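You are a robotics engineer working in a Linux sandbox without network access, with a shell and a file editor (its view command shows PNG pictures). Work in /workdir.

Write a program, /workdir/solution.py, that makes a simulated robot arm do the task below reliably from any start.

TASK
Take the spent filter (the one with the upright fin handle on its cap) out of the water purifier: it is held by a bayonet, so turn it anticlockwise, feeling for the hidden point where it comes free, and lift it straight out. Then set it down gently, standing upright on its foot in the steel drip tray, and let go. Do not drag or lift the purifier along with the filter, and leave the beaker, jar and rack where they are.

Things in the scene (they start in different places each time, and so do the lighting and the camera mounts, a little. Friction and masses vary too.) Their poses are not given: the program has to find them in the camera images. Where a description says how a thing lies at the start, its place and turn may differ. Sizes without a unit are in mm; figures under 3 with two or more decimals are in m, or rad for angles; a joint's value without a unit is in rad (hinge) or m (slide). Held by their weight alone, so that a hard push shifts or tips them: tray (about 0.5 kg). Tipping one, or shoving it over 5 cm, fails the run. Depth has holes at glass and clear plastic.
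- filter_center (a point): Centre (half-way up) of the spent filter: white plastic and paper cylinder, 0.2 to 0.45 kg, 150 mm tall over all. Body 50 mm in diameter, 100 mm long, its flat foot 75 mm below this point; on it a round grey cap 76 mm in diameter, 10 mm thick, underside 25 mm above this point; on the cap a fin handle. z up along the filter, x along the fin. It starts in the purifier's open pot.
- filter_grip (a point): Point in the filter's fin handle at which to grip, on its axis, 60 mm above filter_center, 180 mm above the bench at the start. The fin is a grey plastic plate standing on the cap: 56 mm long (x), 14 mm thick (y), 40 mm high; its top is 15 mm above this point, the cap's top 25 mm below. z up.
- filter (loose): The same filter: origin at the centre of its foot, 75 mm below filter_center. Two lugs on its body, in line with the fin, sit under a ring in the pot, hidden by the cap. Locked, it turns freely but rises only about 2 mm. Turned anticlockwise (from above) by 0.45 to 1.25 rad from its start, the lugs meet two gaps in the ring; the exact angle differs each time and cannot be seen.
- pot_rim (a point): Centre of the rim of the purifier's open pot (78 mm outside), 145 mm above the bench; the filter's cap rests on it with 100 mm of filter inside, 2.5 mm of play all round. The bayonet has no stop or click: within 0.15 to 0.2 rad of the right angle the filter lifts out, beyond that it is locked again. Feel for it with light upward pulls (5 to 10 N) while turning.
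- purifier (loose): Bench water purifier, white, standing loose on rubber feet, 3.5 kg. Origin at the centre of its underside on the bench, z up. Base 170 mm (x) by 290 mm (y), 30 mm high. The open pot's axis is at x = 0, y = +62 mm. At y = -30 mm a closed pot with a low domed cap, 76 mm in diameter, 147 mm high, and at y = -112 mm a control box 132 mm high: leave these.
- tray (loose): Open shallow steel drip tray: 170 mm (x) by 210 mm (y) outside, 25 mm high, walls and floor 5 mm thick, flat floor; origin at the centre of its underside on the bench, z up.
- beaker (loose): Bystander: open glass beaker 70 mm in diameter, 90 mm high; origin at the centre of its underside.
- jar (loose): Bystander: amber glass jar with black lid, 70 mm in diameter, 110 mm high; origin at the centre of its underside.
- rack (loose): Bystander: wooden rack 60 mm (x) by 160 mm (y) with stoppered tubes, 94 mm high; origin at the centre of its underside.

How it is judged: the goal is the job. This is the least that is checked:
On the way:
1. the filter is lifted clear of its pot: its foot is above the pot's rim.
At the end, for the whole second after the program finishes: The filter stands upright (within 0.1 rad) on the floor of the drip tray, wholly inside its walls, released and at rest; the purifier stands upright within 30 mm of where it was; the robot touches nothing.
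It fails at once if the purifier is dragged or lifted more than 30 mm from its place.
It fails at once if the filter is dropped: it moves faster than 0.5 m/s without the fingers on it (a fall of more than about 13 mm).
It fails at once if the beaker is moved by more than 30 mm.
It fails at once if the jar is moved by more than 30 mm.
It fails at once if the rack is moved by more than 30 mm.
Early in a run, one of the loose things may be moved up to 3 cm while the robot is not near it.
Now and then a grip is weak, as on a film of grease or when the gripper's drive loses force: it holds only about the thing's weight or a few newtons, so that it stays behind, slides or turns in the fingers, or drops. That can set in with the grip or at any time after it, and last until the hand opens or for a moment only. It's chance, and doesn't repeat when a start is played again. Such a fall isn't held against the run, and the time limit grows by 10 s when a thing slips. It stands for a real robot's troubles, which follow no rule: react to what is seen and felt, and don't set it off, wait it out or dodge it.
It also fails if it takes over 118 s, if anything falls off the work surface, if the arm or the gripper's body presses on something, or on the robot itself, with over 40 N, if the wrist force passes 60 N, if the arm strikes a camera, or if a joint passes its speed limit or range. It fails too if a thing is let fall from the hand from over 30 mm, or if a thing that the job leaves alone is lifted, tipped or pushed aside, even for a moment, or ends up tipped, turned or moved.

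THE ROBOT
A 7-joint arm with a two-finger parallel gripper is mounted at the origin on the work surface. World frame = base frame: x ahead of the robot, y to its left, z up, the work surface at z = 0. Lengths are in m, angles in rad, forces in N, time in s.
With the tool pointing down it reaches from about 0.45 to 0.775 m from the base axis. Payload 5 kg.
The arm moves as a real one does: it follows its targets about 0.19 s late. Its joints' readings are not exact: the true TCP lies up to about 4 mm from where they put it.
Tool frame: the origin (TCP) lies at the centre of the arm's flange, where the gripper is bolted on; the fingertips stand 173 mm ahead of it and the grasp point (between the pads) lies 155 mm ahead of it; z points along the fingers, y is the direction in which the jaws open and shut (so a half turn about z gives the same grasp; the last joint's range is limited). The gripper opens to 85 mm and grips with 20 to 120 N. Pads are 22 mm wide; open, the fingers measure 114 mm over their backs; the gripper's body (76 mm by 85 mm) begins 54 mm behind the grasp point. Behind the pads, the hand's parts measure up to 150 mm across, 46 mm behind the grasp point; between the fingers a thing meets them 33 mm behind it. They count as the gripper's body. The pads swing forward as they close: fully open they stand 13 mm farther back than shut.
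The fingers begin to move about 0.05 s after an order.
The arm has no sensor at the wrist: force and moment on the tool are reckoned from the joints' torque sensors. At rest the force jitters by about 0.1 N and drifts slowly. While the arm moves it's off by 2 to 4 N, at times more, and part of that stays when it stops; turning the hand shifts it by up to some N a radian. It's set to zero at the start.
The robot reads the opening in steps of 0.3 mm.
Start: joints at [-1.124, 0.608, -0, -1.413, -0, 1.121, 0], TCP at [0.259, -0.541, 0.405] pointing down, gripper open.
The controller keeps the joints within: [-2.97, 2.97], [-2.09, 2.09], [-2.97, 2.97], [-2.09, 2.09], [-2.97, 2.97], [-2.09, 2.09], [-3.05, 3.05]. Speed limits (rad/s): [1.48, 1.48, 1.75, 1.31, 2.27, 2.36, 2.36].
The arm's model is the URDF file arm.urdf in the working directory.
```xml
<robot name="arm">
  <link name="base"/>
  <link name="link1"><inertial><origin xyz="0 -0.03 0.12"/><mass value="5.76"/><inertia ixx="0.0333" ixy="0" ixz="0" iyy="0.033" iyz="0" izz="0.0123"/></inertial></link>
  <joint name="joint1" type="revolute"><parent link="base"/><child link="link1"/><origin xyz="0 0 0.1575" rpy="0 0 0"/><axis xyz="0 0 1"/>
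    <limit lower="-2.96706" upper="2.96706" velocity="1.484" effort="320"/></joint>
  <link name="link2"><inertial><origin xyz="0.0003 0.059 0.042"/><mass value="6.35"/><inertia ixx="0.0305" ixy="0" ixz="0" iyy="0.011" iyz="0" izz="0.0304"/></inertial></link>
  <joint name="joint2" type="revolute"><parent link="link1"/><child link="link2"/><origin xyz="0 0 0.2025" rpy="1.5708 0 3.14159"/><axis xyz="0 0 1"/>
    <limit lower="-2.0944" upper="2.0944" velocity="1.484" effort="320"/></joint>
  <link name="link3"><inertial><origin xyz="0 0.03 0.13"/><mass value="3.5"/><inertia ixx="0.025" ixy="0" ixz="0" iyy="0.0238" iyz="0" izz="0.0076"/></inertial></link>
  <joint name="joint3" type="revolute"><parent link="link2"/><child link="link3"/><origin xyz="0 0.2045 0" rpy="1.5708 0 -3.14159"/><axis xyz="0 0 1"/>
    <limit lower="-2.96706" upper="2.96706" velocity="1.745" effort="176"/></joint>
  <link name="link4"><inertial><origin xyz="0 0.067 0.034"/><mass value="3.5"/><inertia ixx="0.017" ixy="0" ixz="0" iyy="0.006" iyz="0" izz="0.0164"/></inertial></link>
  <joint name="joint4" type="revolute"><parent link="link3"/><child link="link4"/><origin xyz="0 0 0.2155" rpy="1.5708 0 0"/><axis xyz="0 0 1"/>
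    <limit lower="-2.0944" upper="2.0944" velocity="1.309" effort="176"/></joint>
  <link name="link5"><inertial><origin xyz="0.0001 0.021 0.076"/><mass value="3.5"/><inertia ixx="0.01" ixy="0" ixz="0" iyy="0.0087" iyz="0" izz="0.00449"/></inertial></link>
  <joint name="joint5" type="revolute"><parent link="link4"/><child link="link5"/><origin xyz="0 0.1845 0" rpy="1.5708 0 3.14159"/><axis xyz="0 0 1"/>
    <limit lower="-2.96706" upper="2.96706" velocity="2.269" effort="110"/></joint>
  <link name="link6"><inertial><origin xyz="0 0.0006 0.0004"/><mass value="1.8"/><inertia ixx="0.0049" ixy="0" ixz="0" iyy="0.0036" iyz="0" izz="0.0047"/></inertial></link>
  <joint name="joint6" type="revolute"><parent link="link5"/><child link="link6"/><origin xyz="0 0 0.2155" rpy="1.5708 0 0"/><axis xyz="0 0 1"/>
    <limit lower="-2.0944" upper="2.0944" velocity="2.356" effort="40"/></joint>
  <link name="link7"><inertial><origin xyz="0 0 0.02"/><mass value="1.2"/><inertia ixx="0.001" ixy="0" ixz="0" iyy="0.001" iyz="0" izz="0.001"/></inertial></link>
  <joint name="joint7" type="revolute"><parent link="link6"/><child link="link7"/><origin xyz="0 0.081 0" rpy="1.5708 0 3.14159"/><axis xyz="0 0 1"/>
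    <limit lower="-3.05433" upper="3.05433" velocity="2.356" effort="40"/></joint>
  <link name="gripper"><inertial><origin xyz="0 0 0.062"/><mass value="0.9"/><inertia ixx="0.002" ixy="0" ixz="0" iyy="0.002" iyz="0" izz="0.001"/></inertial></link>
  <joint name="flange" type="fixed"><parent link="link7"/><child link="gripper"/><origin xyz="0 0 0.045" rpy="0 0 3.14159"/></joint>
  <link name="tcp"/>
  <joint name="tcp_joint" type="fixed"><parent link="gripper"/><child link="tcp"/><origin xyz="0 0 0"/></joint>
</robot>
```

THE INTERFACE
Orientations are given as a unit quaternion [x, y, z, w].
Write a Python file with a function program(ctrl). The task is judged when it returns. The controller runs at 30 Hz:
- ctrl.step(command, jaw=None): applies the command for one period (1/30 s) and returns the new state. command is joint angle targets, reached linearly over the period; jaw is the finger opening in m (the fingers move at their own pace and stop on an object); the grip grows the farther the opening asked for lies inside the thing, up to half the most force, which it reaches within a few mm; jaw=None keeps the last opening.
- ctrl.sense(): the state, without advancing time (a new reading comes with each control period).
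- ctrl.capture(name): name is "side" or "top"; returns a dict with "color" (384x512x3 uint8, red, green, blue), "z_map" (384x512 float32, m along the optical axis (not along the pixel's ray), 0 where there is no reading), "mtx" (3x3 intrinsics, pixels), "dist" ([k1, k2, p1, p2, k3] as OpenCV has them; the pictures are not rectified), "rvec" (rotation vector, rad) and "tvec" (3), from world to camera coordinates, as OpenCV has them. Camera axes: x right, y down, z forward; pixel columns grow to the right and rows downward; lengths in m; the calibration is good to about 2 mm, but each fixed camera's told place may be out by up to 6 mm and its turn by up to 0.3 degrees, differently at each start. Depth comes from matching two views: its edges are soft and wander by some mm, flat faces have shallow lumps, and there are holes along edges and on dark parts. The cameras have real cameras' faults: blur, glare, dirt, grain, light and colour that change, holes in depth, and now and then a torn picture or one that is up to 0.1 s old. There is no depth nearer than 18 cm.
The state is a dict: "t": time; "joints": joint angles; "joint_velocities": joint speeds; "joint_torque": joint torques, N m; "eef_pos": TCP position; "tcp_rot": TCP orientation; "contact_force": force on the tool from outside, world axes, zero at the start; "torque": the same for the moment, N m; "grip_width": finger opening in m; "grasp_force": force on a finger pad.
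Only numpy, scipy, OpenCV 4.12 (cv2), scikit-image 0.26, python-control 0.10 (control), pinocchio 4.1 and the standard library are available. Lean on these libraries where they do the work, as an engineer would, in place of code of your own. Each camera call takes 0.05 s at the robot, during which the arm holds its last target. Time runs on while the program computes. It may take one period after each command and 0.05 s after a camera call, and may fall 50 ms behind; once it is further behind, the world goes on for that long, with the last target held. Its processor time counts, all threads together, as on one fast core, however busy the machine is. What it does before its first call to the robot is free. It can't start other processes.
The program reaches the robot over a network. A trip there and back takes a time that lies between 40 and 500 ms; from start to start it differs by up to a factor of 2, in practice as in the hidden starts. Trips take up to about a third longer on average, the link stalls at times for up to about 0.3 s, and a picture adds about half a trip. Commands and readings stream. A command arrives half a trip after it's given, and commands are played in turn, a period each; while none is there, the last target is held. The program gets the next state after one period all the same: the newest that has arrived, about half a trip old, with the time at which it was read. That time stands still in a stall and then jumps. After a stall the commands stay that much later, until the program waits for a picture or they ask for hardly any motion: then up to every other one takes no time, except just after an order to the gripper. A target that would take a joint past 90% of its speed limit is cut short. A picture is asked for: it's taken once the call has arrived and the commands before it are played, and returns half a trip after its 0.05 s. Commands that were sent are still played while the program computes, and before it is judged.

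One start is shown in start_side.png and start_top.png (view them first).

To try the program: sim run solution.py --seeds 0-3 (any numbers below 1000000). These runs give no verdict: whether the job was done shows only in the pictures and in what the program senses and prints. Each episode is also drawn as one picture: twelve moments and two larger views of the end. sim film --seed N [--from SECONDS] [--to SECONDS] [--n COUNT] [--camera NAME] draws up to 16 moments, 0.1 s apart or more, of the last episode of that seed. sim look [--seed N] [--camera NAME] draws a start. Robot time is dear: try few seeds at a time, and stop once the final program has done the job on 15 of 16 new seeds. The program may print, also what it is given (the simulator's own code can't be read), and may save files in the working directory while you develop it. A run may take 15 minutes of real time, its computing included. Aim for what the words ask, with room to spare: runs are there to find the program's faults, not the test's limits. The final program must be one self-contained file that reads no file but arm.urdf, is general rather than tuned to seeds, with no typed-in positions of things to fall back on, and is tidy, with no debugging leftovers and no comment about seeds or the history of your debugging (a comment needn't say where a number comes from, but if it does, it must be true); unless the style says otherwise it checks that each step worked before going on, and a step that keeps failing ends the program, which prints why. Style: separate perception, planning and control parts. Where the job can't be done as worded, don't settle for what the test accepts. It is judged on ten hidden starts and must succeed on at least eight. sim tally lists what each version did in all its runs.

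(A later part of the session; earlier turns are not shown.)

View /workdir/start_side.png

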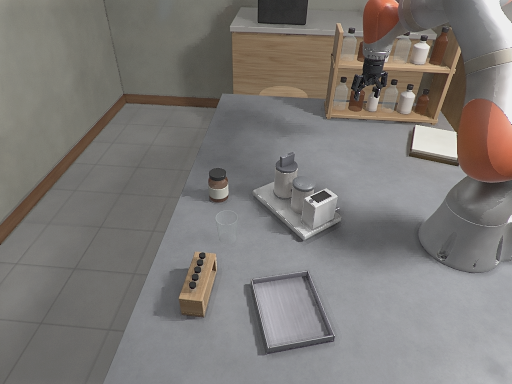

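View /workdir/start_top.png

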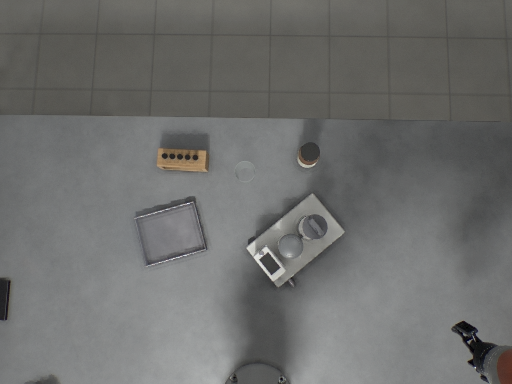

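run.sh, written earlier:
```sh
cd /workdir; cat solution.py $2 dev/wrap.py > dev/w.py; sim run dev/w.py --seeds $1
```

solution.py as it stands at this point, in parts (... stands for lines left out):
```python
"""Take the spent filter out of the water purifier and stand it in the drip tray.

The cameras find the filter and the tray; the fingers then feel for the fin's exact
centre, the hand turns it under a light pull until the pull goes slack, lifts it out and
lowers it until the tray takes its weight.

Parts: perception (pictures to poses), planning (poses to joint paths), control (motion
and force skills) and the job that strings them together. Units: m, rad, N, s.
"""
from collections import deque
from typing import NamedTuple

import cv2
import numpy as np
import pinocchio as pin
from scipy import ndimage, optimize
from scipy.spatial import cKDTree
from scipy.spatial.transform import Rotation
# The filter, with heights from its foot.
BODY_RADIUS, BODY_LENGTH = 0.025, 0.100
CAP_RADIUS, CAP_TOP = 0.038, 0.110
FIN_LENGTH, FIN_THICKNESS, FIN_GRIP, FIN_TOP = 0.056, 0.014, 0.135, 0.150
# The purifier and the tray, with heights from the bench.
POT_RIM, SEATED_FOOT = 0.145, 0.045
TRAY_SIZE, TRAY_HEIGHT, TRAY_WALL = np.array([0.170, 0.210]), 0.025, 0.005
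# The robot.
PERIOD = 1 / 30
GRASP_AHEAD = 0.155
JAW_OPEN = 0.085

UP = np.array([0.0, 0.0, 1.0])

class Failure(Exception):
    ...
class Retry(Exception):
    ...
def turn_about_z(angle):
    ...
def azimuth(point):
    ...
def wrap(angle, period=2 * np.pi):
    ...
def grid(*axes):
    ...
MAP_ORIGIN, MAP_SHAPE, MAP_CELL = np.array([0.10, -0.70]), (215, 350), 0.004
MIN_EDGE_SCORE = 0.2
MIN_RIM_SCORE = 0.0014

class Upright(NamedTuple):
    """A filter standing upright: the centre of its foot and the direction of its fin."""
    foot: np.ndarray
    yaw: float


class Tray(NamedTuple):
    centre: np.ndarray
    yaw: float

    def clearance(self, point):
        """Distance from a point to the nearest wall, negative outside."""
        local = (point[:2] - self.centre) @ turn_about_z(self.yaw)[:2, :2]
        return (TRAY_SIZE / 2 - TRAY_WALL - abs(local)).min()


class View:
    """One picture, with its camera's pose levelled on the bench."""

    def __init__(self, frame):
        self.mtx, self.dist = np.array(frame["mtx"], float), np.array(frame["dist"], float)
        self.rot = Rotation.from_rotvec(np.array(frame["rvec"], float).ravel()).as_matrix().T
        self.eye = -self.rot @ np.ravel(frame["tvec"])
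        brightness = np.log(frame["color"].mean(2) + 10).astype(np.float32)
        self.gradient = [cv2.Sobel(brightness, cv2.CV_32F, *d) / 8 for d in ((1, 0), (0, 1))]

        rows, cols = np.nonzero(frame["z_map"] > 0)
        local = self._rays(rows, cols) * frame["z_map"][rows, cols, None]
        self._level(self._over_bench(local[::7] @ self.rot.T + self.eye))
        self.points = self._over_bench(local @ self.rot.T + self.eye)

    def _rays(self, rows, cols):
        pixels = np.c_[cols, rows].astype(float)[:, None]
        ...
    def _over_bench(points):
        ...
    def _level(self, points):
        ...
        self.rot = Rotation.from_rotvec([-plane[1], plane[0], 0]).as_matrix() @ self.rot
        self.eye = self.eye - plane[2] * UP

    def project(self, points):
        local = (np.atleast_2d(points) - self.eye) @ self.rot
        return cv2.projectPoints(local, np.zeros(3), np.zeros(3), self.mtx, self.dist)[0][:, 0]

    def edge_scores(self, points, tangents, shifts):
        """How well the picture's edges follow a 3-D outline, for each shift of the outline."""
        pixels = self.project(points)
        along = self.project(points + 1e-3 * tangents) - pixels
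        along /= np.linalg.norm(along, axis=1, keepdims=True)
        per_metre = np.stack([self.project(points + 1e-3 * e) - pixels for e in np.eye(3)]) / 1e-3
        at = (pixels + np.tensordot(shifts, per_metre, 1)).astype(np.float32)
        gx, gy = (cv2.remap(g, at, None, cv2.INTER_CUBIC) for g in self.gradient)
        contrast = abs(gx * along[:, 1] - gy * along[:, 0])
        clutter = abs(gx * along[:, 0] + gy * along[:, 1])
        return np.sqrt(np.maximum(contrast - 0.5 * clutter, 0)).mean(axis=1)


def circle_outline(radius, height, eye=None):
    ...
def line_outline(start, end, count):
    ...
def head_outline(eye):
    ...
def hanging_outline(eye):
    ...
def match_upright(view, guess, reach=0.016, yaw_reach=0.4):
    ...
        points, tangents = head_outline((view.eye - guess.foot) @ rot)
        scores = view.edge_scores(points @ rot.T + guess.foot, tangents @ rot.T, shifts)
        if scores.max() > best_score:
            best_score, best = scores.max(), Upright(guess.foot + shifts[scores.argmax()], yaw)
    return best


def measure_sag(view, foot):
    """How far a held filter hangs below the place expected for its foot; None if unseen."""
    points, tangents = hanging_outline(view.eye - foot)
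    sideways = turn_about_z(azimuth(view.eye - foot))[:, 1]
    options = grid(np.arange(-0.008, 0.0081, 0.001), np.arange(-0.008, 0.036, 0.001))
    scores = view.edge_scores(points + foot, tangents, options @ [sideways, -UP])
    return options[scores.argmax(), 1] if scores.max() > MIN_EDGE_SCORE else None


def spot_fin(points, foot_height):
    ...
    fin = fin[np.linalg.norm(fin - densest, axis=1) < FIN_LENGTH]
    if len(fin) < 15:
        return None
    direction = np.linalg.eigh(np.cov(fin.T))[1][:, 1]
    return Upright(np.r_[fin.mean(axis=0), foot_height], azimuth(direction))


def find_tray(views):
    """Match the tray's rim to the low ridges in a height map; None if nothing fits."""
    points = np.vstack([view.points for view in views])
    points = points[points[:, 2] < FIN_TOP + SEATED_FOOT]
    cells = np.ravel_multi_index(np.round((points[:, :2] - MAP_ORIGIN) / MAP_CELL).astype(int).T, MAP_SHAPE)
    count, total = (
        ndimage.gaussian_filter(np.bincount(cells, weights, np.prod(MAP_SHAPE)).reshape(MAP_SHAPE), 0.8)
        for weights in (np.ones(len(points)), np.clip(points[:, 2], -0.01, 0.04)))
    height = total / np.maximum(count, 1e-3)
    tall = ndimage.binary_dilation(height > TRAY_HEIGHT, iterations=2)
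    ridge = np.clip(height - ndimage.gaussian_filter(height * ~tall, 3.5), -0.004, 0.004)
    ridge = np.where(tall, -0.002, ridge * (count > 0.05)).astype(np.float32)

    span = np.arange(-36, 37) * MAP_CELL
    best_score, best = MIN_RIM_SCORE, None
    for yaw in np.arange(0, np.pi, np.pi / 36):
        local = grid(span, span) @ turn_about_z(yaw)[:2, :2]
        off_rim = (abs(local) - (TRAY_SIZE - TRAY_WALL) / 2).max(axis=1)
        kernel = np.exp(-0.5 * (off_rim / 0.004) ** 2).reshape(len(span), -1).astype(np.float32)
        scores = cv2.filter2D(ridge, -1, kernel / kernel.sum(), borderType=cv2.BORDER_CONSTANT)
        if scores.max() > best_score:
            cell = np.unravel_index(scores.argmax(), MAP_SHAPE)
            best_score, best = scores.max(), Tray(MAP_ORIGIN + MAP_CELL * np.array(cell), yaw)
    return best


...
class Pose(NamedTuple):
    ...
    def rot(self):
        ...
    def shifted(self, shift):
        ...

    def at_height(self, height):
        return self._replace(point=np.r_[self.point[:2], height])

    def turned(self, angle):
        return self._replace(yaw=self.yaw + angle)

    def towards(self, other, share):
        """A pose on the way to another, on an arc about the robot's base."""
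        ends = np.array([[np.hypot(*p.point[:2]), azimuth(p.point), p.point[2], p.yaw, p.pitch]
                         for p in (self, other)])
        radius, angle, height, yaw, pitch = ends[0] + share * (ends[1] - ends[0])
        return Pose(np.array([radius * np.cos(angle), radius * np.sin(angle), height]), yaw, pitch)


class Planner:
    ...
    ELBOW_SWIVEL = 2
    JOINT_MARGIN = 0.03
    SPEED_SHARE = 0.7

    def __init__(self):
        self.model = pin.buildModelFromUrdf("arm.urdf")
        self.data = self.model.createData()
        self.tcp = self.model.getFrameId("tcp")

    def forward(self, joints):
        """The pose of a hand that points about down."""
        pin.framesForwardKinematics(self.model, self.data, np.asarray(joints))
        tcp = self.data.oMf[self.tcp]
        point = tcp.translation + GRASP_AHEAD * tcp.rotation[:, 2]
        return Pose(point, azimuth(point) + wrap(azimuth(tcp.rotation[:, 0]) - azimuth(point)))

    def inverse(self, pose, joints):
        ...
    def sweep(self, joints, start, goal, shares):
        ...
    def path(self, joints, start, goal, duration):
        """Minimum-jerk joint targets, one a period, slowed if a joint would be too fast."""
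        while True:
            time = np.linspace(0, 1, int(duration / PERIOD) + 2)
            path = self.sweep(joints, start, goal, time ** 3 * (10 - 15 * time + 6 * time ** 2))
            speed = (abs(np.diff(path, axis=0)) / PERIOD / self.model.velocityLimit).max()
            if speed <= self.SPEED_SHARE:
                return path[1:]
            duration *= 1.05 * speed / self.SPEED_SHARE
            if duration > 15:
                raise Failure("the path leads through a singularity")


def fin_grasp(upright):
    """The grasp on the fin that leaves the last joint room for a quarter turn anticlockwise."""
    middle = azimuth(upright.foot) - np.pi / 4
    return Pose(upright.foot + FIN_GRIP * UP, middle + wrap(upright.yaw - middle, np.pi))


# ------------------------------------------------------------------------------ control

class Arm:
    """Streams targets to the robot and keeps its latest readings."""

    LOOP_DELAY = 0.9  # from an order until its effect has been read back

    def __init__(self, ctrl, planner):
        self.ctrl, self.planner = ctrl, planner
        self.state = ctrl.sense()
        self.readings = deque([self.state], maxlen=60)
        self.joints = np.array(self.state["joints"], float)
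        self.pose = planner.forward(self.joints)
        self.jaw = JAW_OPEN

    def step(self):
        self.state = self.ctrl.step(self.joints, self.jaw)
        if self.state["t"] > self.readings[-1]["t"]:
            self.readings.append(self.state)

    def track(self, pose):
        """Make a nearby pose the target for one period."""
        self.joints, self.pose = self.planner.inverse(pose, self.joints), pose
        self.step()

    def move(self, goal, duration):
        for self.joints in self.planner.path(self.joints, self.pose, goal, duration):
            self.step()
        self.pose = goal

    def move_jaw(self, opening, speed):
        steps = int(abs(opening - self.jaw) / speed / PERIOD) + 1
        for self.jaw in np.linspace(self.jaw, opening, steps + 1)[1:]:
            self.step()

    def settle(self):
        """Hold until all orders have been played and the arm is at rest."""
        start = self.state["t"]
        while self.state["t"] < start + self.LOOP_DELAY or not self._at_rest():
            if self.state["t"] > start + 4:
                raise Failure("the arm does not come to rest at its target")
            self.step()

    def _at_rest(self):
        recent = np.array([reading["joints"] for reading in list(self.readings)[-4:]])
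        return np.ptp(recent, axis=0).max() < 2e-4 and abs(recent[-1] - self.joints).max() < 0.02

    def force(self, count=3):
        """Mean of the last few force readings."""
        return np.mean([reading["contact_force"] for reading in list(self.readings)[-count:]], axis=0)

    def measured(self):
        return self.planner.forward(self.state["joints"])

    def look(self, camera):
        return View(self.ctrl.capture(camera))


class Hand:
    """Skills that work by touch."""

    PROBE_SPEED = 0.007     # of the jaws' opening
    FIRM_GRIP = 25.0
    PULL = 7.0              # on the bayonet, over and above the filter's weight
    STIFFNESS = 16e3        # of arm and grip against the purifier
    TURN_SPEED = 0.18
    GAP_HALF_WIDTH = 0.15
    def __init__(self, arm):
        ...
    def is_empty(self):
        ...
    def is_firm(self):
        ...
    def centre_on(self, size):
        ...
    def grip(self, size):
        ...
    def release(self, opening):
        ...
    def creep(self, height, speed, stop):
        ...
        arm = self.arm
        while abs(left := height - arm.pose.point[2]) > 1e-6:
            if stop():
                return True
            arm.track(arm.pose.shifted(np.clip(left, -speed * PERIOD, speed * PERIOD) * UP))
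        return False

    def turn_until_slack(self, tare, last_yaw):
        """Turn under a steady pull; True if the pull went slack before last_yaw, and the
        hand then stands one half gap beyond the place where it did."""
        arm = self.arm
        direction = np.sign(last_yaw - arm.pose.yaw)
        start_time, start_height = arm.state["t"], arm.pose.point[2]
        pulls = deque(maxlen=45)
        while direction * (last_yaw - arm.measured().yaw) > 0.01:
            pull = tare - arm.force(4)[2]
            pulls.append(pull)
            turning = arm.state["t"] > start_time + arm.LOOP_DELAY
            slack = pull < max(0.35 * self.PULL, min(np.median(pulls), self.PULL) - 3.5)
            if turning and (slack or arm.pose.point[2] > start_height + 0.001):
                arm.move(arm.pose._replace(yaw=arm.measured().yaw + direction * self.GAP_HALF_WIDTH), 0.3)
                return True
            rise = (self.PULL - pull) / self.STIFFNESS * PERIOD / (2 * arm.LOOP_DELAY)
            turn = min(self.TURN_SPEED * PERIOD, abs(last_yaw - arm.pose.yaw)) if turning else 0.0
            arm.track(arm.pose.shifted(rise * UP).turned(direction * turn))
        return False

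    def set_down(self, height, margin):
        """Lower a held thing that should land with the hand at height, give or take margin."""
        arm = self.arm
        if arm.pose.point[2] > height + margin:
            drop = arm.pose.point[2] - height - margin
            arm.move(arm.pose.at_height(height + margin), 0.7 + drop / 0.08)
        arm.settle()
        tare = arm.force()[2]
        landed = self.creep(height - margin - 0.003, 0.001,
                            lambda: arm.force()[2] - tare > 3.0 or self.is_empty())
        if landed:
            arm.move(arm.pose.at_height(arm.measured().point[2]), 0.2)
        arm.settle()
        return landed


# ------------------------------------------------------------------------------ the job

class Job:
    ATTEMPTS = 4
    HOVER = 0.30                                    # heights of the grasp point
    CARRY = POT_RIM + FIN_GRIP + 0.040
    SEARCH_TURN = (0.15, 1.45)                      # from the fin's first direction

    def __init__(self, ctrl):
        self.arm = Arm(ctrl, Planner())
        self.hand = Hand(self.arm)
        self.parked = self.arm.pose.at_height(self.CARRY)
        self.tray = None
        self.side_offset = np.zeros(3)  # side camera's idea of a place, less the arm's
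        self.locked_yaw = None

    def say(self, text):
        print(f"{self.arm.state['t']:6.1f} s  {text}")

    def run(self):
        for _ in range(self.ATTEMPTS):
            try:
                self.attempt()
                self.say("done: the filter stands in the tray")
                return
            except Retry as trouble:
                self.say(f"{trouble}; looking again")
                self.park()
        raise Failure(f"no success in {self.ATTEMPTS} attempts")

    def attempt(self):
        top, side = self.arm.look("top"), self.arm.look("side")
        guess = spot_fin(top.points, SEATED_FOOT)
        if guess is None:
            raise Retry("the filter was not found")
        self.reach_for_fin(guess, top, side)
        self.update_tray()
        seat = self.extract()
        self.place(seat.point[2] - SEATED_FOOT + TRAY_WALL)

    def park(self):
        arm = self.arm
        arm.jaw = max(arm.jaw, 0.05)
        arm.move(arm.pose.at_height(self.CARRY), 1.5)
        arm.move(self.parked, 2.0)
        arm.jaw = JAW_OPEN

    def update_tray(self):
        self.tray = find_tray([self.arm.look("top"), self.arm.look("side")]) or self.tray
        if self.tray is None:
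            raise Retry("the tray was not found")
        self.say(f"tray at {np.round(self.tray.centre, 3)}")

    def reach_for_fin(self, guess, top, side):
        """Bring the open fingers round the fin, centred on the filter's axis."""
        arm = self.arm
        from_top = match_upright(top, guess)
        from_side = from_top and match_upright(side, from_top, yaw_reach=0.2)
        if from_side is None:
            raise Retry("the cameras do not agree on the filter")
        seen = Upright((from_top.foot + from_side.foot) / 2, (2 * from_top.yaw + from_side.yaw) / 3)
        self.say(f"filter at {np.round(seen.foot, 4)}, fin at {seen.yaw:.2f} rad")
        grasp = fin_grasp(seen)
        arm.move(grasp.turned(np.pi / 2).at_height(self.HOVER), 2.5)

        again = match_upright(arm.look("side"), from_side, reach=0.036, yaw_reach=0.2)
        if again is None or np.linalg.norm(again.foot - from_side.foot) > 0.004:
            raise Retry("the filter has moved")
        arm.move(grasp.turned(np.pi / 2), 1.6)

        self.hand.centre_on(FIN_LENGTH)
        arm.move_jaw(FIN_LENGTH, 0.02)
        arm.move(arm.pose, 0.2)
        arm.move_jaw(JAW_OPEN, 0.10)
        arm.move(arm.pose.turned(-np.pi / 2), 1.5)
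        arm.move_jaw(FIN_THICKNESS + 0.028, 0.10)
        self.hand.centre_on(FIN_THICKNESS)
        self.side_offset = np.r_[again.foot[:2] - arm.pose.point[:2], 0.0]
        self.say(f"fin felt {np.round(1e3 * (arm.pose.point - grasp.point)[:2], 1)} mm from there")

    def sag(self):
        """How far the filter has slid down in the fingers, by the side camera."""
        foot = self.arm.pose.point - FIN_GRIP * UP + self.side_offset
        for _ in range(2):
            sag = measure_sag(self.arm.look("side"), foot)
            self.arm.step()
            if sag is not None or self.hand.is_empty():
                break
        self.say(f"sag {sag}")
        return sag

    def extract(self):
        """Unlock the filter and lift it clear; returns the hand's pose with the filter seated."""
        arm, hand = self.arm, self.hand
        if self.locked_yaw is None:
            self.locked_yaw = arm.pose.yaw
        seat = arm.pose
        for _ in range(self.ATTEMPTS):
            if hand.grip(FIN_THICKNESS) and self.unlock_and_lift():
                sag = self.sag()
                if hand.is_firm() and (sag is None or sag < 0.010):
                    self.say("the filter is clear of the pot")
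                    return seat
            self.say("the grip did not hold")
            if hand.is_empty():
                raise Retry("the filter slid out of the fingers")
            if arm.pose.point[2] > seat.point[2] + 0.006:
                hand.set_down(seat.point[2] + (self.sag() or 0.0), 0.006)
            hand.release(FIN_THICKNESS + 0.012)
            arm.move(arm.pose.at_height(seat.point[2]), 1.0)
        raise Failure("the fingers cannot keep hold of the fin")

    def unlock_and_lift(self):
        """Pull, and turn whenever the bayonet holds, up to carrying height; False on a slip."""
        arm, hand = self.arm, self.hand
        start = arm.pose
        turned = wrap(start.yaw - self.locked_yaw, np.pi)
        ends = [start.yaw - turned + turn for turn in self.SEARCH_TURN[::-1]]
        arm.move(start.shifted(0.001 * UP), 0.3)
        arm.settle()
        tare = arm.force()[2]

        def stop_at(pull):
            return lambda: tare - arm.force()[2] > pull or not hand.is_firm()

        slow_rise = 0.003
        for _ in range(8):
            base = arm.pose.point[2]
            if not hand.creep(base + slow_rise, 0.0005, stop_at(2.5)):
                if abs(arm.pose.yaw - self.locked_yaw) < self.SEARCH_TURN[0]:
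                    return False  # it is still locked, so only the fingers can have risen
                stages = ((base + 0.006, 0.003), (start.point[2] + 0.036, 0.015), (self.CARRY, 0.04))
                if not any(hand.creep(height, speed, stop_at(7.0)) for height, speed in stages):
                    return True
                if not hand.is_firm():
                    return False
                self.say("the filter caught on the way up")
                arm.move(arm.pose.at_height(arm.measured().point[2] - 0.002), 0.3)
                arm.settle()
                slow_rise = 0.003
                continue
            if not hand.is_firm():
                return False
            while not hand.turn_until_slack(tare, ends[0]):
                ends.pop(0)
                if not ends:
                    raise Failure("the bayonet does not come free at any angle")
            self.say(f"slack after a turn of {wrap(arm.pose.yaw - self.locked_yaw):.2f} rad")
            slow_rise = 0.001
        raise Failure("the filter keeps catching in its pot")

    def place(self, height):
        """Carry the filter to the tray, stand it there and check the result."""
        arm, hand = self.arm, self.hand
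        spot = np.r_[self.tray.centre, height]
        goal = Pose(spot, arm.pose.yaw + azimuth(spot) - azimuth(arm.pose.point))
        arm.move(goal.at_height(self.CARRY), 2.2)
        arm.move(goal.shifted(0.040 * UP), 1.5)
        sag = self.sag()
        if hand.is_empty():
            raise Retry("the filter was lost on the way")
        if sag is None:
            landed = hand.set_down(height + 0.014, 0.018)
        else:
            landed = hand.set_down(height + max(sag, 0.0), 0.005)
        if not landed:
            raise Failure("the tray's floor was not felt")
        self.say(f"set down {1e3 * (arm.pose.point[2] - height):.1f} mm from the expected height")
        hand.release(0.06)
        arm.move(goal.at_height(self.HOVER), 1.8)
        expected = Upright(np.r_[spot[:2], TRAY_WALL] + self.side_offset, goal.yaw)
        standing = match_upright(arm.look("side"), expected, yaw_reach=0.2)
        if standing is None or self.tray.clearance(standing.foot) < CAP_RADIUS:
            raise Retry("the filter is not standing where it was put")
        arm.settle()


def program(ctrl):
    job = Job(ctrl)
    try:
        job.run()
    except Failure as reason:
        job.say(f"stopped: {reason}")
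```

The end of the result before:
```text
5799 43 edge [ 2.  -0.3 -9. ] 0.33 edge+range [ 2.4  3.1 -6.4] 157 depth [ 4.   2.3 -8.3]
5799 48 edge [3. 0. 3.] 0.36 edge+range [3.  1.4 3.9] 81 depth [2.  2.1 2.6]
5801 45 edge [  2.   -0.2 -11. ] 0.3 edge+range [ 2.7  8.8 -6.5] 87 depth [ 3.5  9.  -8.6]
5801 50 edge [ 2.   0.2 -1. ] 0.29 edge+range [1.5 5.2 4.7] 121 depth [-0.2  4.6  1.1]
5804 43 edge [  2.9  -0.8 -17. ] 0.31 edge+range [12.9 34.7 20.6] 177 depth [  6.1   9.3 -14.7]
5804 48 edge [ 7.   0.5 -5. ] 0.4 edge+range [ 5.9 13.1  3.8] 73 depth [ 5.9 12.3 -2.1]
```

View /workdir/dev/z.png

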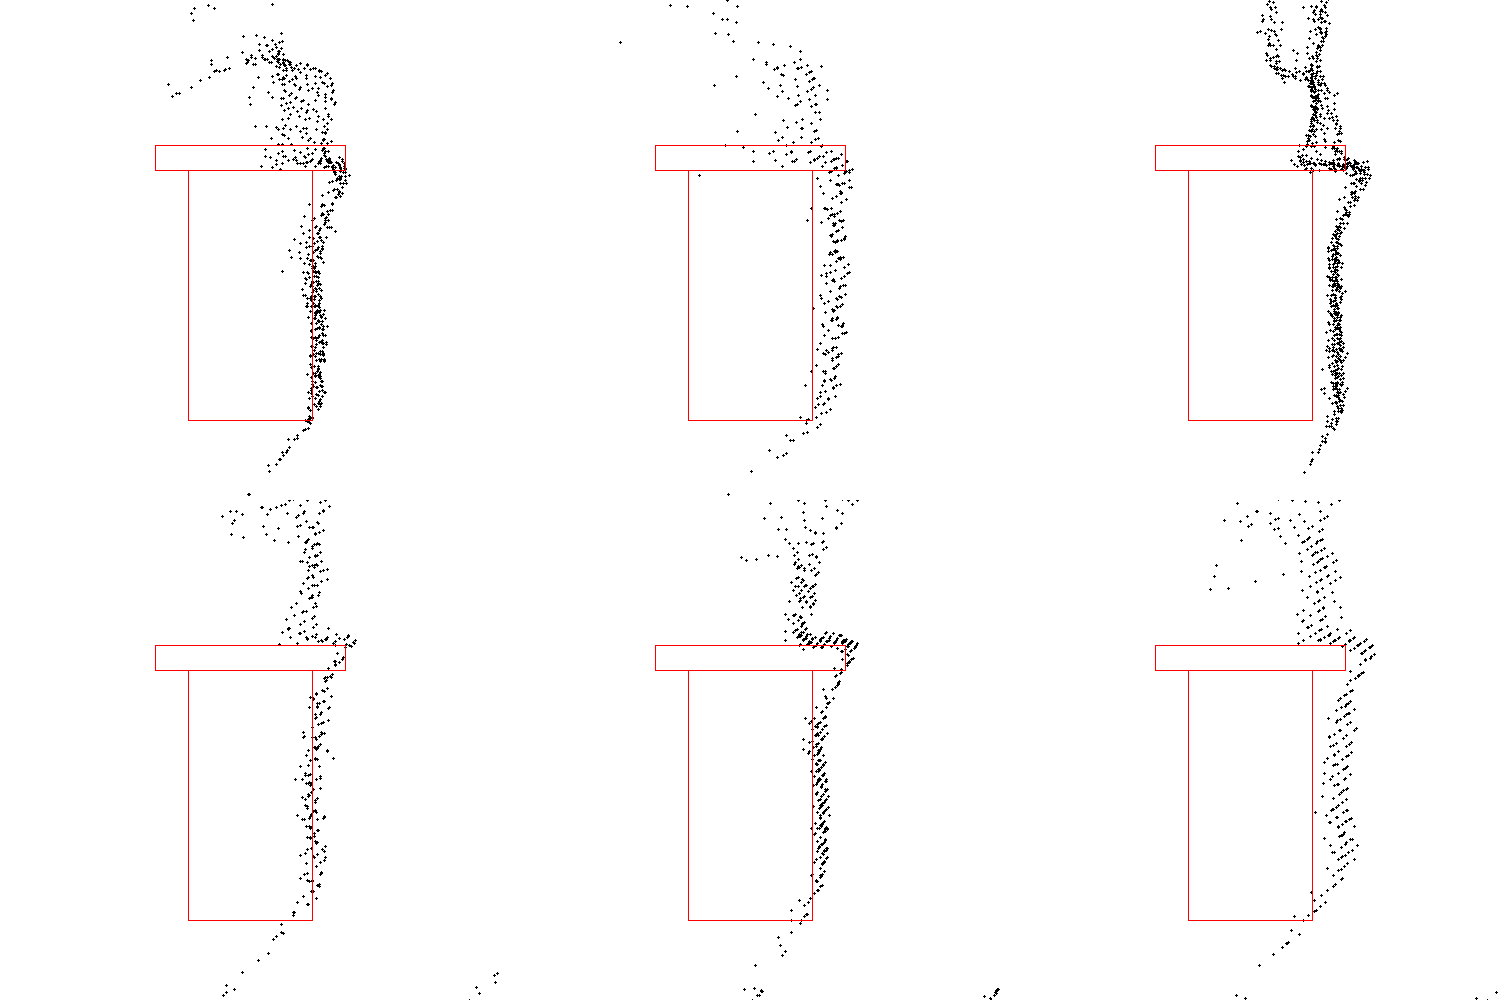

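```bash
cd /workdir; cat > dev/edit1.py <<'E'
s=open('solution.py').read()
def rep(a,b):
    global s
    assert s.count(a)==1,(s.count(a),a); s=s.replace(a,b)
def between(a,b,new):
    global s
    i=s.index(a); j=s.index(b,i) if b else len(s); s=s[:i]+new+s[j:]

rep('''lowers it until the tray takes its weight.
''','''lowers it until the tray takes its weight. If the filter slips from the fingers, it is
looked for and picked up again, from its side if it has toppled.
''')
rep('''# The robot.''','''BEAKER_HEIGHT = 0.090
# The robot.''')
rep('''class Tray(NamedTuple):''','''class Toppled(NamedTuple):
    """A filter on its side: the centre of its foot and the direction from there to its cap."""
    foot: np.ndarray
    heading: float
    incline: float

    @property
    def axis(self):
        return turn_about_z(self.heading) @ [np.cos(self.incline), 0, np.sin(self.incline)]


class Tray(NamedTuple):''')
rep('''        return (TRAY_SIZE / 2 - TRAY_WALL - abs(local)).min()
''','''        return (TRAY_SIZE / 2 - TRAY_WALL - abs(local)).min()

    def rim(self):
        """Points along the top of the walls."""
        along = np.linspace(-1, 1, 25)
        outline = np.vstack([grid(along, [-1, 1]), grid([-1, 1], along)]) * TRAY_SIZE / 2
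        outline = outline @ turn_about_z(self.yaw)[:2, :2].T + self.centre
        return np.c_[outline, np.full(len(outline), TRAY_HEIGHT)]
''')
rep('''        rows, cols = np.nonzero(frame["z_map"] > 0)
''','''        self.holes = frame["z_map"] <= 0
        rows, cols = np.nonzero(~self.holes)
''')
rep('''    def edge_scores(''','''    def in_hole(self, points):
        """Which points lie in line with a patch that has no depth."""
        share = cv2.blur(self.holes.astype(np.float32), (5, 5))
        return ndimage.map_coordinates(share, self.project(points).T[::-1], order=0) > 0.5

    def edge_scores(''')
between('def measure_sag','def find_tray','''def match_hanging(view, foot):
    """The foot of a held filter that may have slid down from foot; None if it is not seen."""
    points, tangents = hanging_outline(view.eye - foot)
    sideways = turn_about_z(azimuth(view.eye - foot))[:, 1]
    shifts = grid(np.arange(-0.014, 0.0141, 0.001), np.arange(-0.012, 0.042, 0.001)) @ [sideways, -UP]
    scores = view.edge_scores(points + foot, tangents, shifts)
    return foot + shifts[scores.argmax()] if scores.max() > MIN_EDGE_SCORE else None


def range_body(view, foot):
    """Move a foot along the line of sight until the body's near side meets the depth points."""
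    sight = view.eye - foot
    near, side, rise = ((view.points - foot) @ turn_about_z(azimuth(sight))).T
    strip = (abs(side) < 0.012) & (abs(near - BODY_RADIUS) < 0.025) & (rise > 0.02) & (rise < 0.06)
    if strip.sum() < 10:
        return foot
    nearer = np.median(near[strip] - np.sqrt(BODY_RADIUS ** 2 - side[strip] ** 2))
    return foot + sight * nearer / np.hypot(*sight[:2])


def main_cluster(points, radius):
    """The points within radius of the place where they lie densest, seen from above."""
    if len(points) == 0:
        return points
    flat = points[:, :2]
    densest = flat[cKDTree(flat).query_ball_point(flat, 0.03, return_length=True).argmax()]
    return points[np.linalg.norm(flat - densest, axis=1) < radius]


def long_direction(points):
    return azimuth(np.linalg.eigh(np.cov(points[:, :2].T))[1][:, 1])


def spot_fin(points, foot_height):
    """Rough pose of an upright filter from the depth points on its fin; None if there is none."""
    rise = points[:, 2] - foot_height
    fin = points[(rise > CAP_TOP + 0.015) & (rise < FIN_TOP + 0.012)]
    above = points[(rise > FIN_TOP + 0.020) & (rise < FIN_TOP + 0.045)]
    if len(fin) and len(above):
        fin = fin[cKDTree(above[:, :2]).query(fin[:, :2])[0] > 0.03]
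    fin = main_cluster(fin, FIN_LENGTH)
    if len(fin) < 15:
        return None
    return Upright(np.r_[fin[:, :2].mean(axis=0), foot_height], long_direction(fin))


def spot_standing(points):
    """Like spot_fin, for the top view's points of a filter that stands at an unknown height."""
    top = np.percentile(points[:, 2], 98)
    cap = points[(points[:, 2] > top - 0.050) & (points[:, 2] < top - 0.025), 2]
    if len(cap) < 30:
        return None
    foot_height = np.median(cap) - CAP_TOP
    return spot_fin(points, SEATED_FOOT if abs(foot_height - SEATED_FOOT) < 0.006 else foot_height)


def distance_to_filter(points, pose, roll=0.0):
    """Signed distance from points to the surface of a toppled filter."""
    rot = Rotation.from_euler("ZYZ", [pose.heading, np.pi / 2 - pose.incline, roll]).as_matrix()
    x, y, z = ((points - pose.foot) @ rot).T

    def solid(bottom, top, *beyond):
        beyond = np.array([abs(z - (bottom + top) / 2) - (top - bottom) / 2, *beyond])
        return np.minimum(beyond.max(axis=0), 0) + np.linalg.norm(np.maximum(beyond, 0), axis=0)

    return np.min([solid(0, CAP_TOP, np.hypot(x, y) - BODY_RADIUS),
                   solid(BODY_LENGTH, CAP_TOP, np.hypot(x, y) - CAP_RADIUS),
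                   solid(BODY_LENGTH, FIN_TOP, abs(x) - FIN_LENGTH / 2, abs(y) - FIN_THICKNESS / 2)], axis=0)


def fit_toppled(points):
    """Fit the filter's shape to the top view's points of it; None if it does not fit."""
    resting_incline = np.arctan2(CAP_RADIUS - BODY_RADIUS, BODY_LENGTH)

    def misfit(x):
        return distance_to_filter(points, Toppled(x[:3], x[3], x[4]), x[5])

    fits = []
    for heading, roll in grid(long_direction(points) + np.array([0, np.pi]), [0.3, 1.3, 2.3]):
        axis = Toppled(None, heading, resting_incline).axis
        foot = points.mean(axis=0) - 0.07 * axis - 0.018 * UP
        fits.append(optimize.least_squares(
            misfit, np.r_[foot, heading, resting_incline, roll], loss="cauchy", f_scale=0.003,
            x_scale=[0.01, 0.01, 0.01, 0.2, 0.2, 0.5], max_nfev=25))
    best = min(fits, key=lambda fit: fit.cost)
    return Toppled(best.x[:3], *best.x[3:5]) if np.median(abs(best.fun)) < 0.004 else None


def find_stray(top, background):
    """Find the filter as the thing that was not there before; None if there is no such thing."""
    points = top.points[(top.points[:, 2] > 0.018) & (top.points[:, 2] < 0.24)]
    points = points[cKDTree(background).query(points, distance_upper_bound=0.010)[0] > 0.010]
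    points = main_cluster(points, 0.11)
    if len(points) < 100:
        return None
    standing = spot_standing(points) if np.percentile(points[:, 2], 95) > 0.125 else None
    return standing or fit_toppled(points)


def find_obstacles(top, side):
    """Top points of the things on the bench. Glass shows as a hole in both depth pictures."""
    solid = top.points[(top.points[:, 2] > 0.015) & (top.points[:, 2] < 0.24)]
    floor = grid(*(MAP_ORIGIN[k] + MAP_CELL * np.arange(0, MAP_SHAPE[k], 2) for k in (0, 1)), [0.0])
    middle = floor + BEAKER_HEIGHT / 2 * UP
    glass = floor[top.in_hole(middle) & side.in_hole(middle)] + BEAKER_HEIGHT * UP
    points = np.vstack([solid[::2], glass])
    return points[np.hypot(points[:, 0], points[:, 1]) > 0.22]


''')
rep('''    def forward(self, joints):
        """The pose of a hand that points about down."""
''','''    def forward(self, joints):
        """The grasp point, and the yaw of a hand that points down."""
''')
between('def fin_grasp','# ------------------------------------------------------------------------------ control','''    def clearance(self, joints, opening, obstacles):
        """Least gap from the hand and forearm, taken as spheres, to the bench and the obstacles,
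        each of which reaches down to the bench."""
        pin.framesForwardKinematics(self.model, self.data, joints)
        tcp = self.data.oMf[self.tcp]
        finger = opening / 2 + 0.006
        hand = np.array([(0, side * y, z, radius) for side in (-1, 1) for y, z, radius in (
            (finger, 0.155, 0.010), (finger, 0.138, 0.012), (finger, 0.118, 0.018), (0.055, 0.092, 0.020),
            (0.005, 0.066, 0.038), (0.005, 0.025, 0.038), (0.005, -0.030, 0.050))])
        elbow, wrist = (self.data.oMi[joint].translation for joint in (4, 6))
        centres = np.vstack([hand[:, :3] @ tcp.rotation.T + tcp.translation, np.linspace(wrist, elbow, 4)])
        radii = np.r_[hand[:, 3], [0.09] * 4]
        apart = centres[:, None] - obstacles
        apart[..., 2] = np.maximum(apart[..., 2], 0)
        return (np.minimum(np.linalg.norm(apart, axis=2).min(axis=1), centres[:, 2]) - radii).min()

    def reach(self, joints, start, goal):
        """The joints at the end of a trial run of a move; None if it cannot be made smoothly."""
        try:
            path = self.sweep(joints, start, goal, np.linspace(0, 1, 14))
        except Failure:
            return None
        return path[-1] if abs(np.diff(path, axis=0)).max() < 0.45 else None


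def fin_grasp(upright):
    """The grasp on the fin that leaves the last joint room for a quarter turn anticlockwise."""
    middle = azimuth(upright.foot) - np.pi / 4
    return Pose(upright.foot + FIN_GRIP * UP, middle + wrap(upright.yaw - middle, np.pi))


class Righting(NamedTuple):
    """A way to pick a toppled filter up by its body and stand it on a spot."""
    opening: float
    pick: Pose
    place: Pose


def plan_righting(planner, joints, start, toppled, spot, obstacles, travel_height):
    """The Righting that keeps farthest from the obstacles; None if there is no safe one.

    The hand leans towards the cap as far as the cap allows, so that it still points a
    little downwards once the filter is upright.
    """
    hold, lean, shallow = 0.050, 0.26, 0.004
    best_gap, best = 0.004, None
    for sense in (1, -1):
        yaw = toppled.heading + (sense < 0) * np.pi
        pick = Pose(toppled.foot + hold * toppled.axis, 0.0, sense * (lean - toppled.incline))
        pick = pick._replace(yaw=azimuth(pick.point) + wrap(yaw - azimuth(pick.point)))
        pick = pick.shifted(-shallow * pick.rot[:, 2])
        lifted = pick.at_height(travel_height)
        at_lifted = planner.reach(joints, start, lifted)
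        at_pick = None if at_lifted is None else planner.reach(at_lifted, lifted, pick)
        if at_pick is None:
            continue
        opening = next((width for width, gap in ((JAW_OPEN, 0.004), (0.074, 0.0), (0.066, -0.004))
                        if planner.clearance(at_pick, width, obstacles) > gap), None)
        if opening is None:
            continue
        for turn in np.arange(-np.pi, np.pi, np.pi / 10):
            place = Pose(spot + hold * UP, azimuth(spot) + turn, sense * (lean - np.pi / 2))
            place = place.shifted(-shallow * place.rot[:, 2])
            above = place.at_height(travel_height)
            at_above = planner.reach(at_lifted, lifted, above)
            at_place = None if at_above is None else planner.reach(at_above, above, place)
            at_back = None if at_place is None else planner.reach(at_place, place, place.withdrawn())
            if at_back is None or planner.reach(at_back, place.withdrawn(),
                                                place.withdrawn().at_height(travel_height)) is None:
                continue
            gap = min(planner.clearance(q, JAW_OPEN, obstacles) for q in (at_place, at_back))
            if gap > best_gap:
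                best_gap, best = gap, Righting(opening, pick, place)
    return best


''')
rep('''    def towards(self''','''    def withdrawn(self):
        """Backed off along the fingers, far enough to pass the filter's cap."""
        return self.shifted(-0.060 * self.rot[:, 2])

    def towards(self''')
s=s.replace('''raise Failure("the path leads through a singularity")


    def clearance''','''raise Failure("the path leads through a singularity")

    def clearance''')
rep('''    def settle(self):''','''    def hold(self, duration):
        for _ in range(round(duration / PERIOD)):
            self.step()

    def settle(self):''')
rep("PULL = 7.0 ","PULL = 7.5 ")
between('    def turn_until_slack','# ------------------------------------------------------------------------------ the job','''    def turn_until_slack(self, tare, last_yaw):
        """Turn under a steady pull; True if the pull went slack before last_yaw, and the
        hand then stands half a gap beyond the place where it did."""
        arm = self.arm
        direction = np.sign(last_yaw - arm.pose.yaw)
        start = arm.pose
        pulls = deque(maxlen=45)
        while direction * (last_yaw - arm.measured().yaw) > 0.01:
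            pull = tare - arm.force(4)[2]
            pulls.append(pull)
            moving = abs(arm.measured().yaw - start.yaw) > 0.01
            slack = pull < max(0.3 * self.PULL, min(np.median(pulls), self.PULL) - 4.0)
            if moving and (slack or arm.pose.point[2] > start.point[2] + 0.001):
                arm.move(arm.pose._replace(yaw=arm.measured().yaw + direction * self.GAP_HALF_WIDTH), 0.3)
                arm.hold(arm.LOOP_DELAY / 2)
                return True
            rise = moving * (self.PULL - pull) / self.STIFFNESS * PERIOD / (2 * arm.LOOP_DELAY)
            turn = min(self.TURN_SPEED * PERIOD, abs(last_yaw - arm.pose.yaw))
            arm.track(arm.pose.shifted(rise * UP).turned(direction * turn))
        return False

    def set_down(self, height, margin):
        """Lower a held thing until it is supported, which is expected with the hand at height,
        give or take margin. It goes slowest where that is most likely."""
        arm = self.arm
        drop = arm.pose.point[2] - height - margin
        if drop > 0:
            arm.move(arm.pose.shifted(-drop * UP), 0.6 + drop / 0.09)
        arm.settle()
        tare = arm.force()[2]

        def stop():
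            return arm.force()[2] - tare > 2.5 or self.is_empty()

        stages = ((height + 0.0012, 0.0014), (height - 0.0008, 0.0006), (height - margin - 0.012, 0.0014))
        if not any(self.creep(end, speed, stop) for end, speed in stages if end < arm.pose.point[2]):
            raise Failure("nothing was felt under the filter")
        arm.move(arm.pose.at_height(arm.measured().point[2]), 0.2)
        arm.hold(0.4)


''')
between('class Job:','def program','''class Job:
    ATTEMPTS = 5
    HOVER = 0.30                            # heights of the grasp point
    CARRY = POT_RIM + FIN_GRIP + 0.040
    FIRST_TURN, LAST_TURN = 0.15, 1.45      # where the gaps may be, from the fin's first direction

    def __init__(self, ctrl):
        self.arm = Arm(ctrl, Planner())
        self.hand = Hand(self.arm)
        self.parked = self.arm.pose.at_height(self.CARRY)
        self.tray = None
        self.background = None          # depth points of the scene with the filter in its pot
        self.seat = None                # the felt grasp on the locked filter
        self.seat_seen = None           # where the cameras put the filter's foot then
        self.side_offset = np.zeros(3)  # the side camera's error at the pot

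    def say(self, text):
        print(f"{self.arm.state['t']:6.1f} s  {text}")

    def run(self):
        for _ in range(self.ATTEMPTS):
            try:
                self.attempt()
                self.arm.settle()
                self.say("done: the filter stands in the tray")
                return
            except Retry as trouble:
                self.say(f"{trouble}; looking again")
                self.park()
        raise Failure(f"no success in {self.ATTEMPTS} attempts")

    def attempt(self):
        side, top = self.arm.look("side"), self.arm.look("top")
        found = self.locate(top)
        if not self.in_pot(found):
            self.update_tray(top, side)
            if self.in_tray(found):
                return
            obstacles = np.vstack([find_obstacles(top, side), self.tray.rim()])
            if isinstance(found, Toppled):
                self.stand_up(found, obstacles)
                return
            gaps = np.linalg.norm(obstacles[:, :2] - found.foot[:2], axis=1)
            if np.any((gaps > CAP_RADIUS + 0.015) & (gaps < 0.08) & (obstacles[:, 2] > found.foot[2] + CAP_TOP)):
                raise Failure("the filter stands too close to something to be gripped")
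        self.reach_for_fin(found, top, side)
        self.lift(self.in_pot(found))
        self.place()

    def park(self):
        arm = self.arm
        arm.jaw = max(arm.jaw, 0.05)
        arm.move(arm.pose.at_height(self.CARRY), 0.3 + abs(self.CARRY - arm.pose.point[2]) / 0.12)
        arm.move(self.parked, 2.0)
        arm.jaw = JAW_OPEN
        arm.hold(0.3)

    # Finding things.

    def locate(self, top):
        """The filter's rough pose, from a top view with the arm parked."""
        if self.seat is None:
            self.background = top.points
            found = spot_fin(top.points, SEATED_FOOT)
        else:
            pot = top.points[np.linalg.norm(top.points[:, :2] - self.seat_seen[:2], axis=1) < 0.05]
            occupied = np.sum(pot[:, 2] > POT_RIM + 0.025) > 15
            found = spot_standing(pot) if occupied else find_stray(top, self.background)
        if found is None:
            raise Retry("the filter was not found")
        return found

    def in_pot(self, found):
        return isinstance(found, Upright) and (
            self.seat is None or np.linalg.norm(found.foot[:2] - self.seat_seen[:2]) < 0.03)

    def in_tray(self, found):
        return isinstance(found, Upright) and self.tray.clearance(found.foot) > CAP_RADIUS

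    def update_tray(self, top, side):
        self.tray = find_tray([top, side]) or self.tray
        if self.tray is None:
            raise Retry("the tray was not found")
        self.say(f"tray at {np.round(self.tray.centre, 3)}")

    def sag(self, over_pot):
        """How far the filter has slid down in the fingers, by the side camera; None if unseen."""
        expected = self.arm.pose.point - FIN_GRIP * UP + over_pot * self.side_offset
        for _ in range(2):
            self.arm.hold(0.3)
            view = self.arm.look("side")
            foot = match_hanging(view, expected)
            if foot is not None:
                return expected[2] - (foot if over_pot else range_body(view, foot))[2]
        return None

    # The steps.

    def reach_for_fin(self, guess, top, side):
        """Bring the fingers round the fin, centred on the filter's axis."""
        arm = self.arm
        from_top = match_upright(top, guess)
        from_side = from_top and match_upright(side, from_top, reach=0.020, yaw_reach=0.2)
        if from_side is None:
            raise Retry("the cameras do not agree on the filter")
        seen = Upright((from_top.foot + from_side.foot) / 2, (2 * from_top.yaw + from_side.yaw) / 3)
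        self.say(f"filter at {np.round(seen.foot, 3)}, fin at {seen.yaw:.2f} rad")
        grasp = fin_grasp(seen)
        if self.seat is not None and self.in_pot(seen):
            turned = np.pi / 4 + wrap(seen.yaw - self.seat.yaw - np.pi / 4, np.pi)
            grasp = grasp._replace(yaw=self.seat.yaw + turned)
            if np.linalg.norm(seen.foot - self.seat_seen) < 0.005:
                grasp = grasp._replace(point=self.seat.point)
                arm.move(grasp.at_height(self.HOVER), 2.5)
                arm.move(grasp, 1.6)
                arm.move_jaw(FIN_THICKNESS + 0.008, 0.10)
                return

        quarter = np.copysign(np.pi / 2, azimuth(grasp.point) - grasp.yaw)
        arm.move(grasp.turned(quarter).at_height(self.HOVER), 2.5)
        again = match_upright(arm.look("side"), from_side, reach=0.036, yaw_reach=0.2)
        if again is None or np.linalg.norm(again.foot - from_side.foot) > 0.005:
            raise Retry("the filter has moved")
        arm.move(grasp.turned(quarter), 1.6)
        self.feel_for_axis(-quarter)
        self.say(f"fin felt {np.round(1e3 * (arm.pose.point - grasp.point)[:2], 1)} mm from there")

        if self.seat is None:
            top, side = arm.look("top"), arm.look("side")
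            self.update_tray(top, side)
            self.background = np.vstack([self.background, top.points])
            self.seat, self.seat_seen = arm.pose, seen.foot
            self.side_offset = np.r_[again.foot[:2] - arm.pose.point[:2], 0.0]

    def feel_for_axis(self, quarter):
        """Centre the hand between the fin's ends, then, a quarter turn on, between its faces."""
        arm = self.arm
        self.hand.centre_on(FIN_LENGTH)
        arm.move_jaw(FIN_LENGTH, 0.02)  # puts the filter back where the first touch found it
        arm.hold(0.2)
        arm.move_jaw(JAW_OPEN, 0.10)
        arm.move(arm.pose.turned(quarter), 1.5)
        arm.move_jaw(FIN_THICKNESS + 0.030, 0.10)
        self.hand.centre_on(FIN_THICKNESS)

    def lift(self, in_pot):
        """Grip the fin and bring the filter to carrying height, gripping anew after a slip."""
        arm, hand = self.arm, self.hand
        height = arm.pose.point[2]
        for _ in range(self.ATTEMPTS):
            if hand.grip(FIN_THICKNESS) and self.unlock_and_rise(in_pot):
                self.say("the filter is lifted clear")
                return
            self.say("the grip did not hold")
            if arm.pose.point[2] > height + 0.008:
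                sag = self.sag(in_pot)
                arm.hold(0.2)
                if hand.is_empty():
                    raise Retry("the filter slid out of the fingers")
                self.lower_filter(height, sag)
            hand.release(FIN_THICKNESS + 0.012)
            arm.move(arm.pose.at_height(height), 1.0)
        raise Failure("the fingers cannot keep hold of the fin")

    def unlock_and_rise(self, in_pot):
        """Pull, and turn whenever the bayonet holds, up to carrying height; False on a slip."""
        arm, hand = self.arm, self.hand
        height = arm.pose.point[2]
        ends = [self.seat.yaw + self.LAST_TURN, self.seat.yaw + self.FIRST_TURN]
        arm.move(arm.pose.shifted(0.0012 * UP), 0.3)
        arm.settle()
        tare = arm.force()[2]

        def stop_at(pull):
            # Once the foot has left the pot, a weak grip is better off in the tray than back in the pot.
            return lambda: (tare - arm.force()[2] > pull or hand.is_empty()
                            or not hand.is_firm() and arm.pose.point[2] < height + BODY_LENGTH - 0.01)

        feel = 0.0025
        for _ in range(8):
            base = arm.pose.point[2]
            if hand.creep(base + feel, 0.00045, stop_at(2.5)):
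                if not hand.is_firm():
                    return False
                if not in_pot:
                    raise Failure("something holds the filter down")
                while not hand.turn_until_slack(tare, ends[0]):
                    ends.pop(0)
                    if not ends:
                        raise Failure("the bayonet does not come free at any angle")
                self.say(f"the pull went slack; turned by {arm.pose.yaw - self.seat.yaw:.2f} rad")
                feel = 0.0008
                continue
            if in_pot and abs(arm.pose.yaw - self.seat.yaw) < self.FIRST_TURN:
                return False  # it is still locked, so only the fingers can have risen
            stages = ((base + 0.005, 0.003, 5.0), (height + 0.036, 0.014, 7.0), (self.CARRY, 0.04, 9.0))
            if not any(hand.creep(end, speed, stop_at(pull))
                       for end, speed, pull in stages if end > arm.pose.point[2]):
                return True
            if not hand.is_firm():
                return False
            self.say("the filter caught on the way up")
            arm.move(arm.pose.at_height(max(arm.measured().point[2] - 0.002, height + 0.0012)), 0.3)
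            arm.settle()
            feel = 0.003
        raise Failure("the filter keeps catching in its pot")

    def lower_filter(self, height, sag):
        """Set the filter down by its fin; height is the hand's, had it not slid in the fingers."""
        if sag is None:
            self.hand.set_down(height, 0.030)
        elif sag < 0.004:
            self.hand.set_down(height, 0.005 + max(sag + 0.003, 0.0))
        else:
            self.hand.set_down(height + sag, 0.007)

    def place(self):
        """Carry the filter to the tray, stand it there and let go."""
        arm, hand = self.arm, self.hand
        spot = np.r_[self.tray.centre, TRAY_WALL]
        goal = Pose(spot + FIN_GRIP * UP, arm.pose.yaw + azimuth(spot) - azimuth(arm.pose.point))
        for height, duration in ((self.CARRY, 2.2), (goal.point[2] + 0.042, 1.5)):
            self.check_held()
            arm.move(goal.at_height(height), duration)
        sag = self.sag(over_pot=False)
        self.say(f"SAG {sag}")
        arm.hold(0.1)
        self.check_held()
        self.lower_filter(goal.point[2], sag)
        self.say(f"set down {1e3 * (arm.pose.point[2] - goal.point[2]):.1f} mm above the expected height")
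        hand.release(0.06)
        arm.move(goal.at_height(self.HOVER), 1.6)
        self.check_standing("side", spot)

    def stand_up(self, toppled, obstacles):
        """Pick a toppled filter up by its body, turn it upright and stand it in the tray."""
        arm, hand = self.arm, self.hand
        self.say(f"the filter lies at {np.round(toppled.foot, 3)}")
        obstacles = obstacles[distance_to_filter(obstacles, toppled) > 0.022]
        spot = np.r_[self.tray.centre, TRAY_WALL]
        plan = plan_righting(arm.planner, arm.joints, arm.pose, toppled, spot, obstacles, self.HOVER)
        if plan is None:
            raise Failure("there is no safe way to pick up the toppled filter")
        lifted, above = plan.pick.at_height(self.HOVER), plan.place.at_height(self.HOVER)
        way_back = [lifted]
        try:
            arm.jaw = plan.opening
            arm.move(lifted, 2.2)
            arm.move(plan.pick, 2.4)
            if not hand.grip(2 * BODY_RADIUS):
                hand.release(plan.opening)
                raise Retry("the filter's body was not gripped")
            arm.move(lifted, 2.2)
            self.check_held()
            arm.move(above, 3.0)
            way_back.append(above)
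            self.check_held()
            hand.set_down(plan.place.point[2], 0.012)
            self.say(f"set down {1e3 * (arm.pose.point - plan.place.point)[2]:.1f} mm above the expected height")
            hand.release(JAW_OPEN)
            arm.move(arm.pose.withdrawn(), 1.2)
            arm.move(arm.pose.at_height(self.HOVER), 1.8)
            self.check_standing("top", spot)
        except Retry:
            for pose in reversed(way_back):
                arm.move(pose, 1.5)
            raise

    def check_held(self):
        if self.hand.is_empty():
            raise Retry("the filter fell from the fingers")

    def check_standing(self, camera, spot):
        points = self.arm.look(camera).points
        found = spot_fin(points[np.linalg.norm(points[:, :2] - spot[:2], axis=1) < 0.07], spot[2])
        if not self.in_tray(found):
            raise Retry("the filter is not seen standing in the tray")


''')
open('solution.py','w').write(s)
E
python dev/edit1.py && cat > dev/drop.py <<'E'

# test only: lose the filter during the carry
_place=Job.place
def _drop(self):
    Job.place=_place
    arm=self.arm; spot=np.r_[self.tray.centre,TRAY_WALL]
    goal=Pose(spot+FIN_GRIP*UP,arm.pose.yaw+azimuth(spot)-azimuth(arm.pose.point)).at_height(self.CARRY)
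    path=arm.planner.path(arm.joints,arm.pose,goal,2.2); k=int(len(path)*np.random.default_rng().uniform(.45,.95)); print('drop at',k/len(path))
    for i,arm.joints in enumerate(path):
        if i==k: arm.jaw=.03
        arm.step()
    arm.pose=goal; arm.hold(.5); arm.jaw=.004; arm.hold(1); self.check_held()
Job.place=_drop
E
sh dev/run.sh 3-4 dev/drop.py
```

```text
seed 3: ran (52.21 s, 1.94 s of it while the program computed)
  peaks (forces smoothed over 0.04 s; joint_speed as a share of its limit): {'wrist_N': 10.4, 'joint_speed': 0.66}
  printed:
       0.0 s  filter at [ 0.437 -0.282  0.045], fin at 0.86 rad
      20.8 s  fin felt [-0.9 -4.5] mm from there
      20.8 s  tray at [0.64 0.12]
      33.8 s  the pull went slack; turned by 0.83 rad
      41.6 s  the filter is lifted clear
    drop at 0.47761194029850745
      45.3 s  the filter fell from the fingers; looking again
      48.4 s  tray at [0.644 0.124]
      48.4 s  stopped: the filter stands too close to something to be gripped
    /workdir/data/8751
seed 4: stopped at 70.38 s: the force at the wrist passed 60 N (70.38 s, 1.45 s of it while the program computed)
  peaks (forces smoothed over 0.04 s; joint_speed as a share of its limit): {'wrist_N': 60.12, 'joint_speed': 0.66}
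  printed:
       0.0 s  filter at [0.583 0.377 0.045], fin at -2.85 rad
      24.1 s  fin felt [-0.5  0.7] mm from there
      24.1 s  tray at [ 0.516 -0.136]
      38.9 s  the pull went slack; turned by 1.05 rad
      40.5 s  the pull went slack; turned by 1.22 rad
      48.2 s  the filter is lifted clear
    drop at 0.7164179104477612
      52.1 s  the filter fell from the fingers; looking again
      54.8 s  filter at [ 0.584  0.405 -0.013], fin at -3.22 rad
    /workdir/data/8750
seed 3 drawn, picture: /workdir/pics/film_15_3.png
seed 4 drawn, picture: /workdir/pics/film_15_4.png
2 run
```

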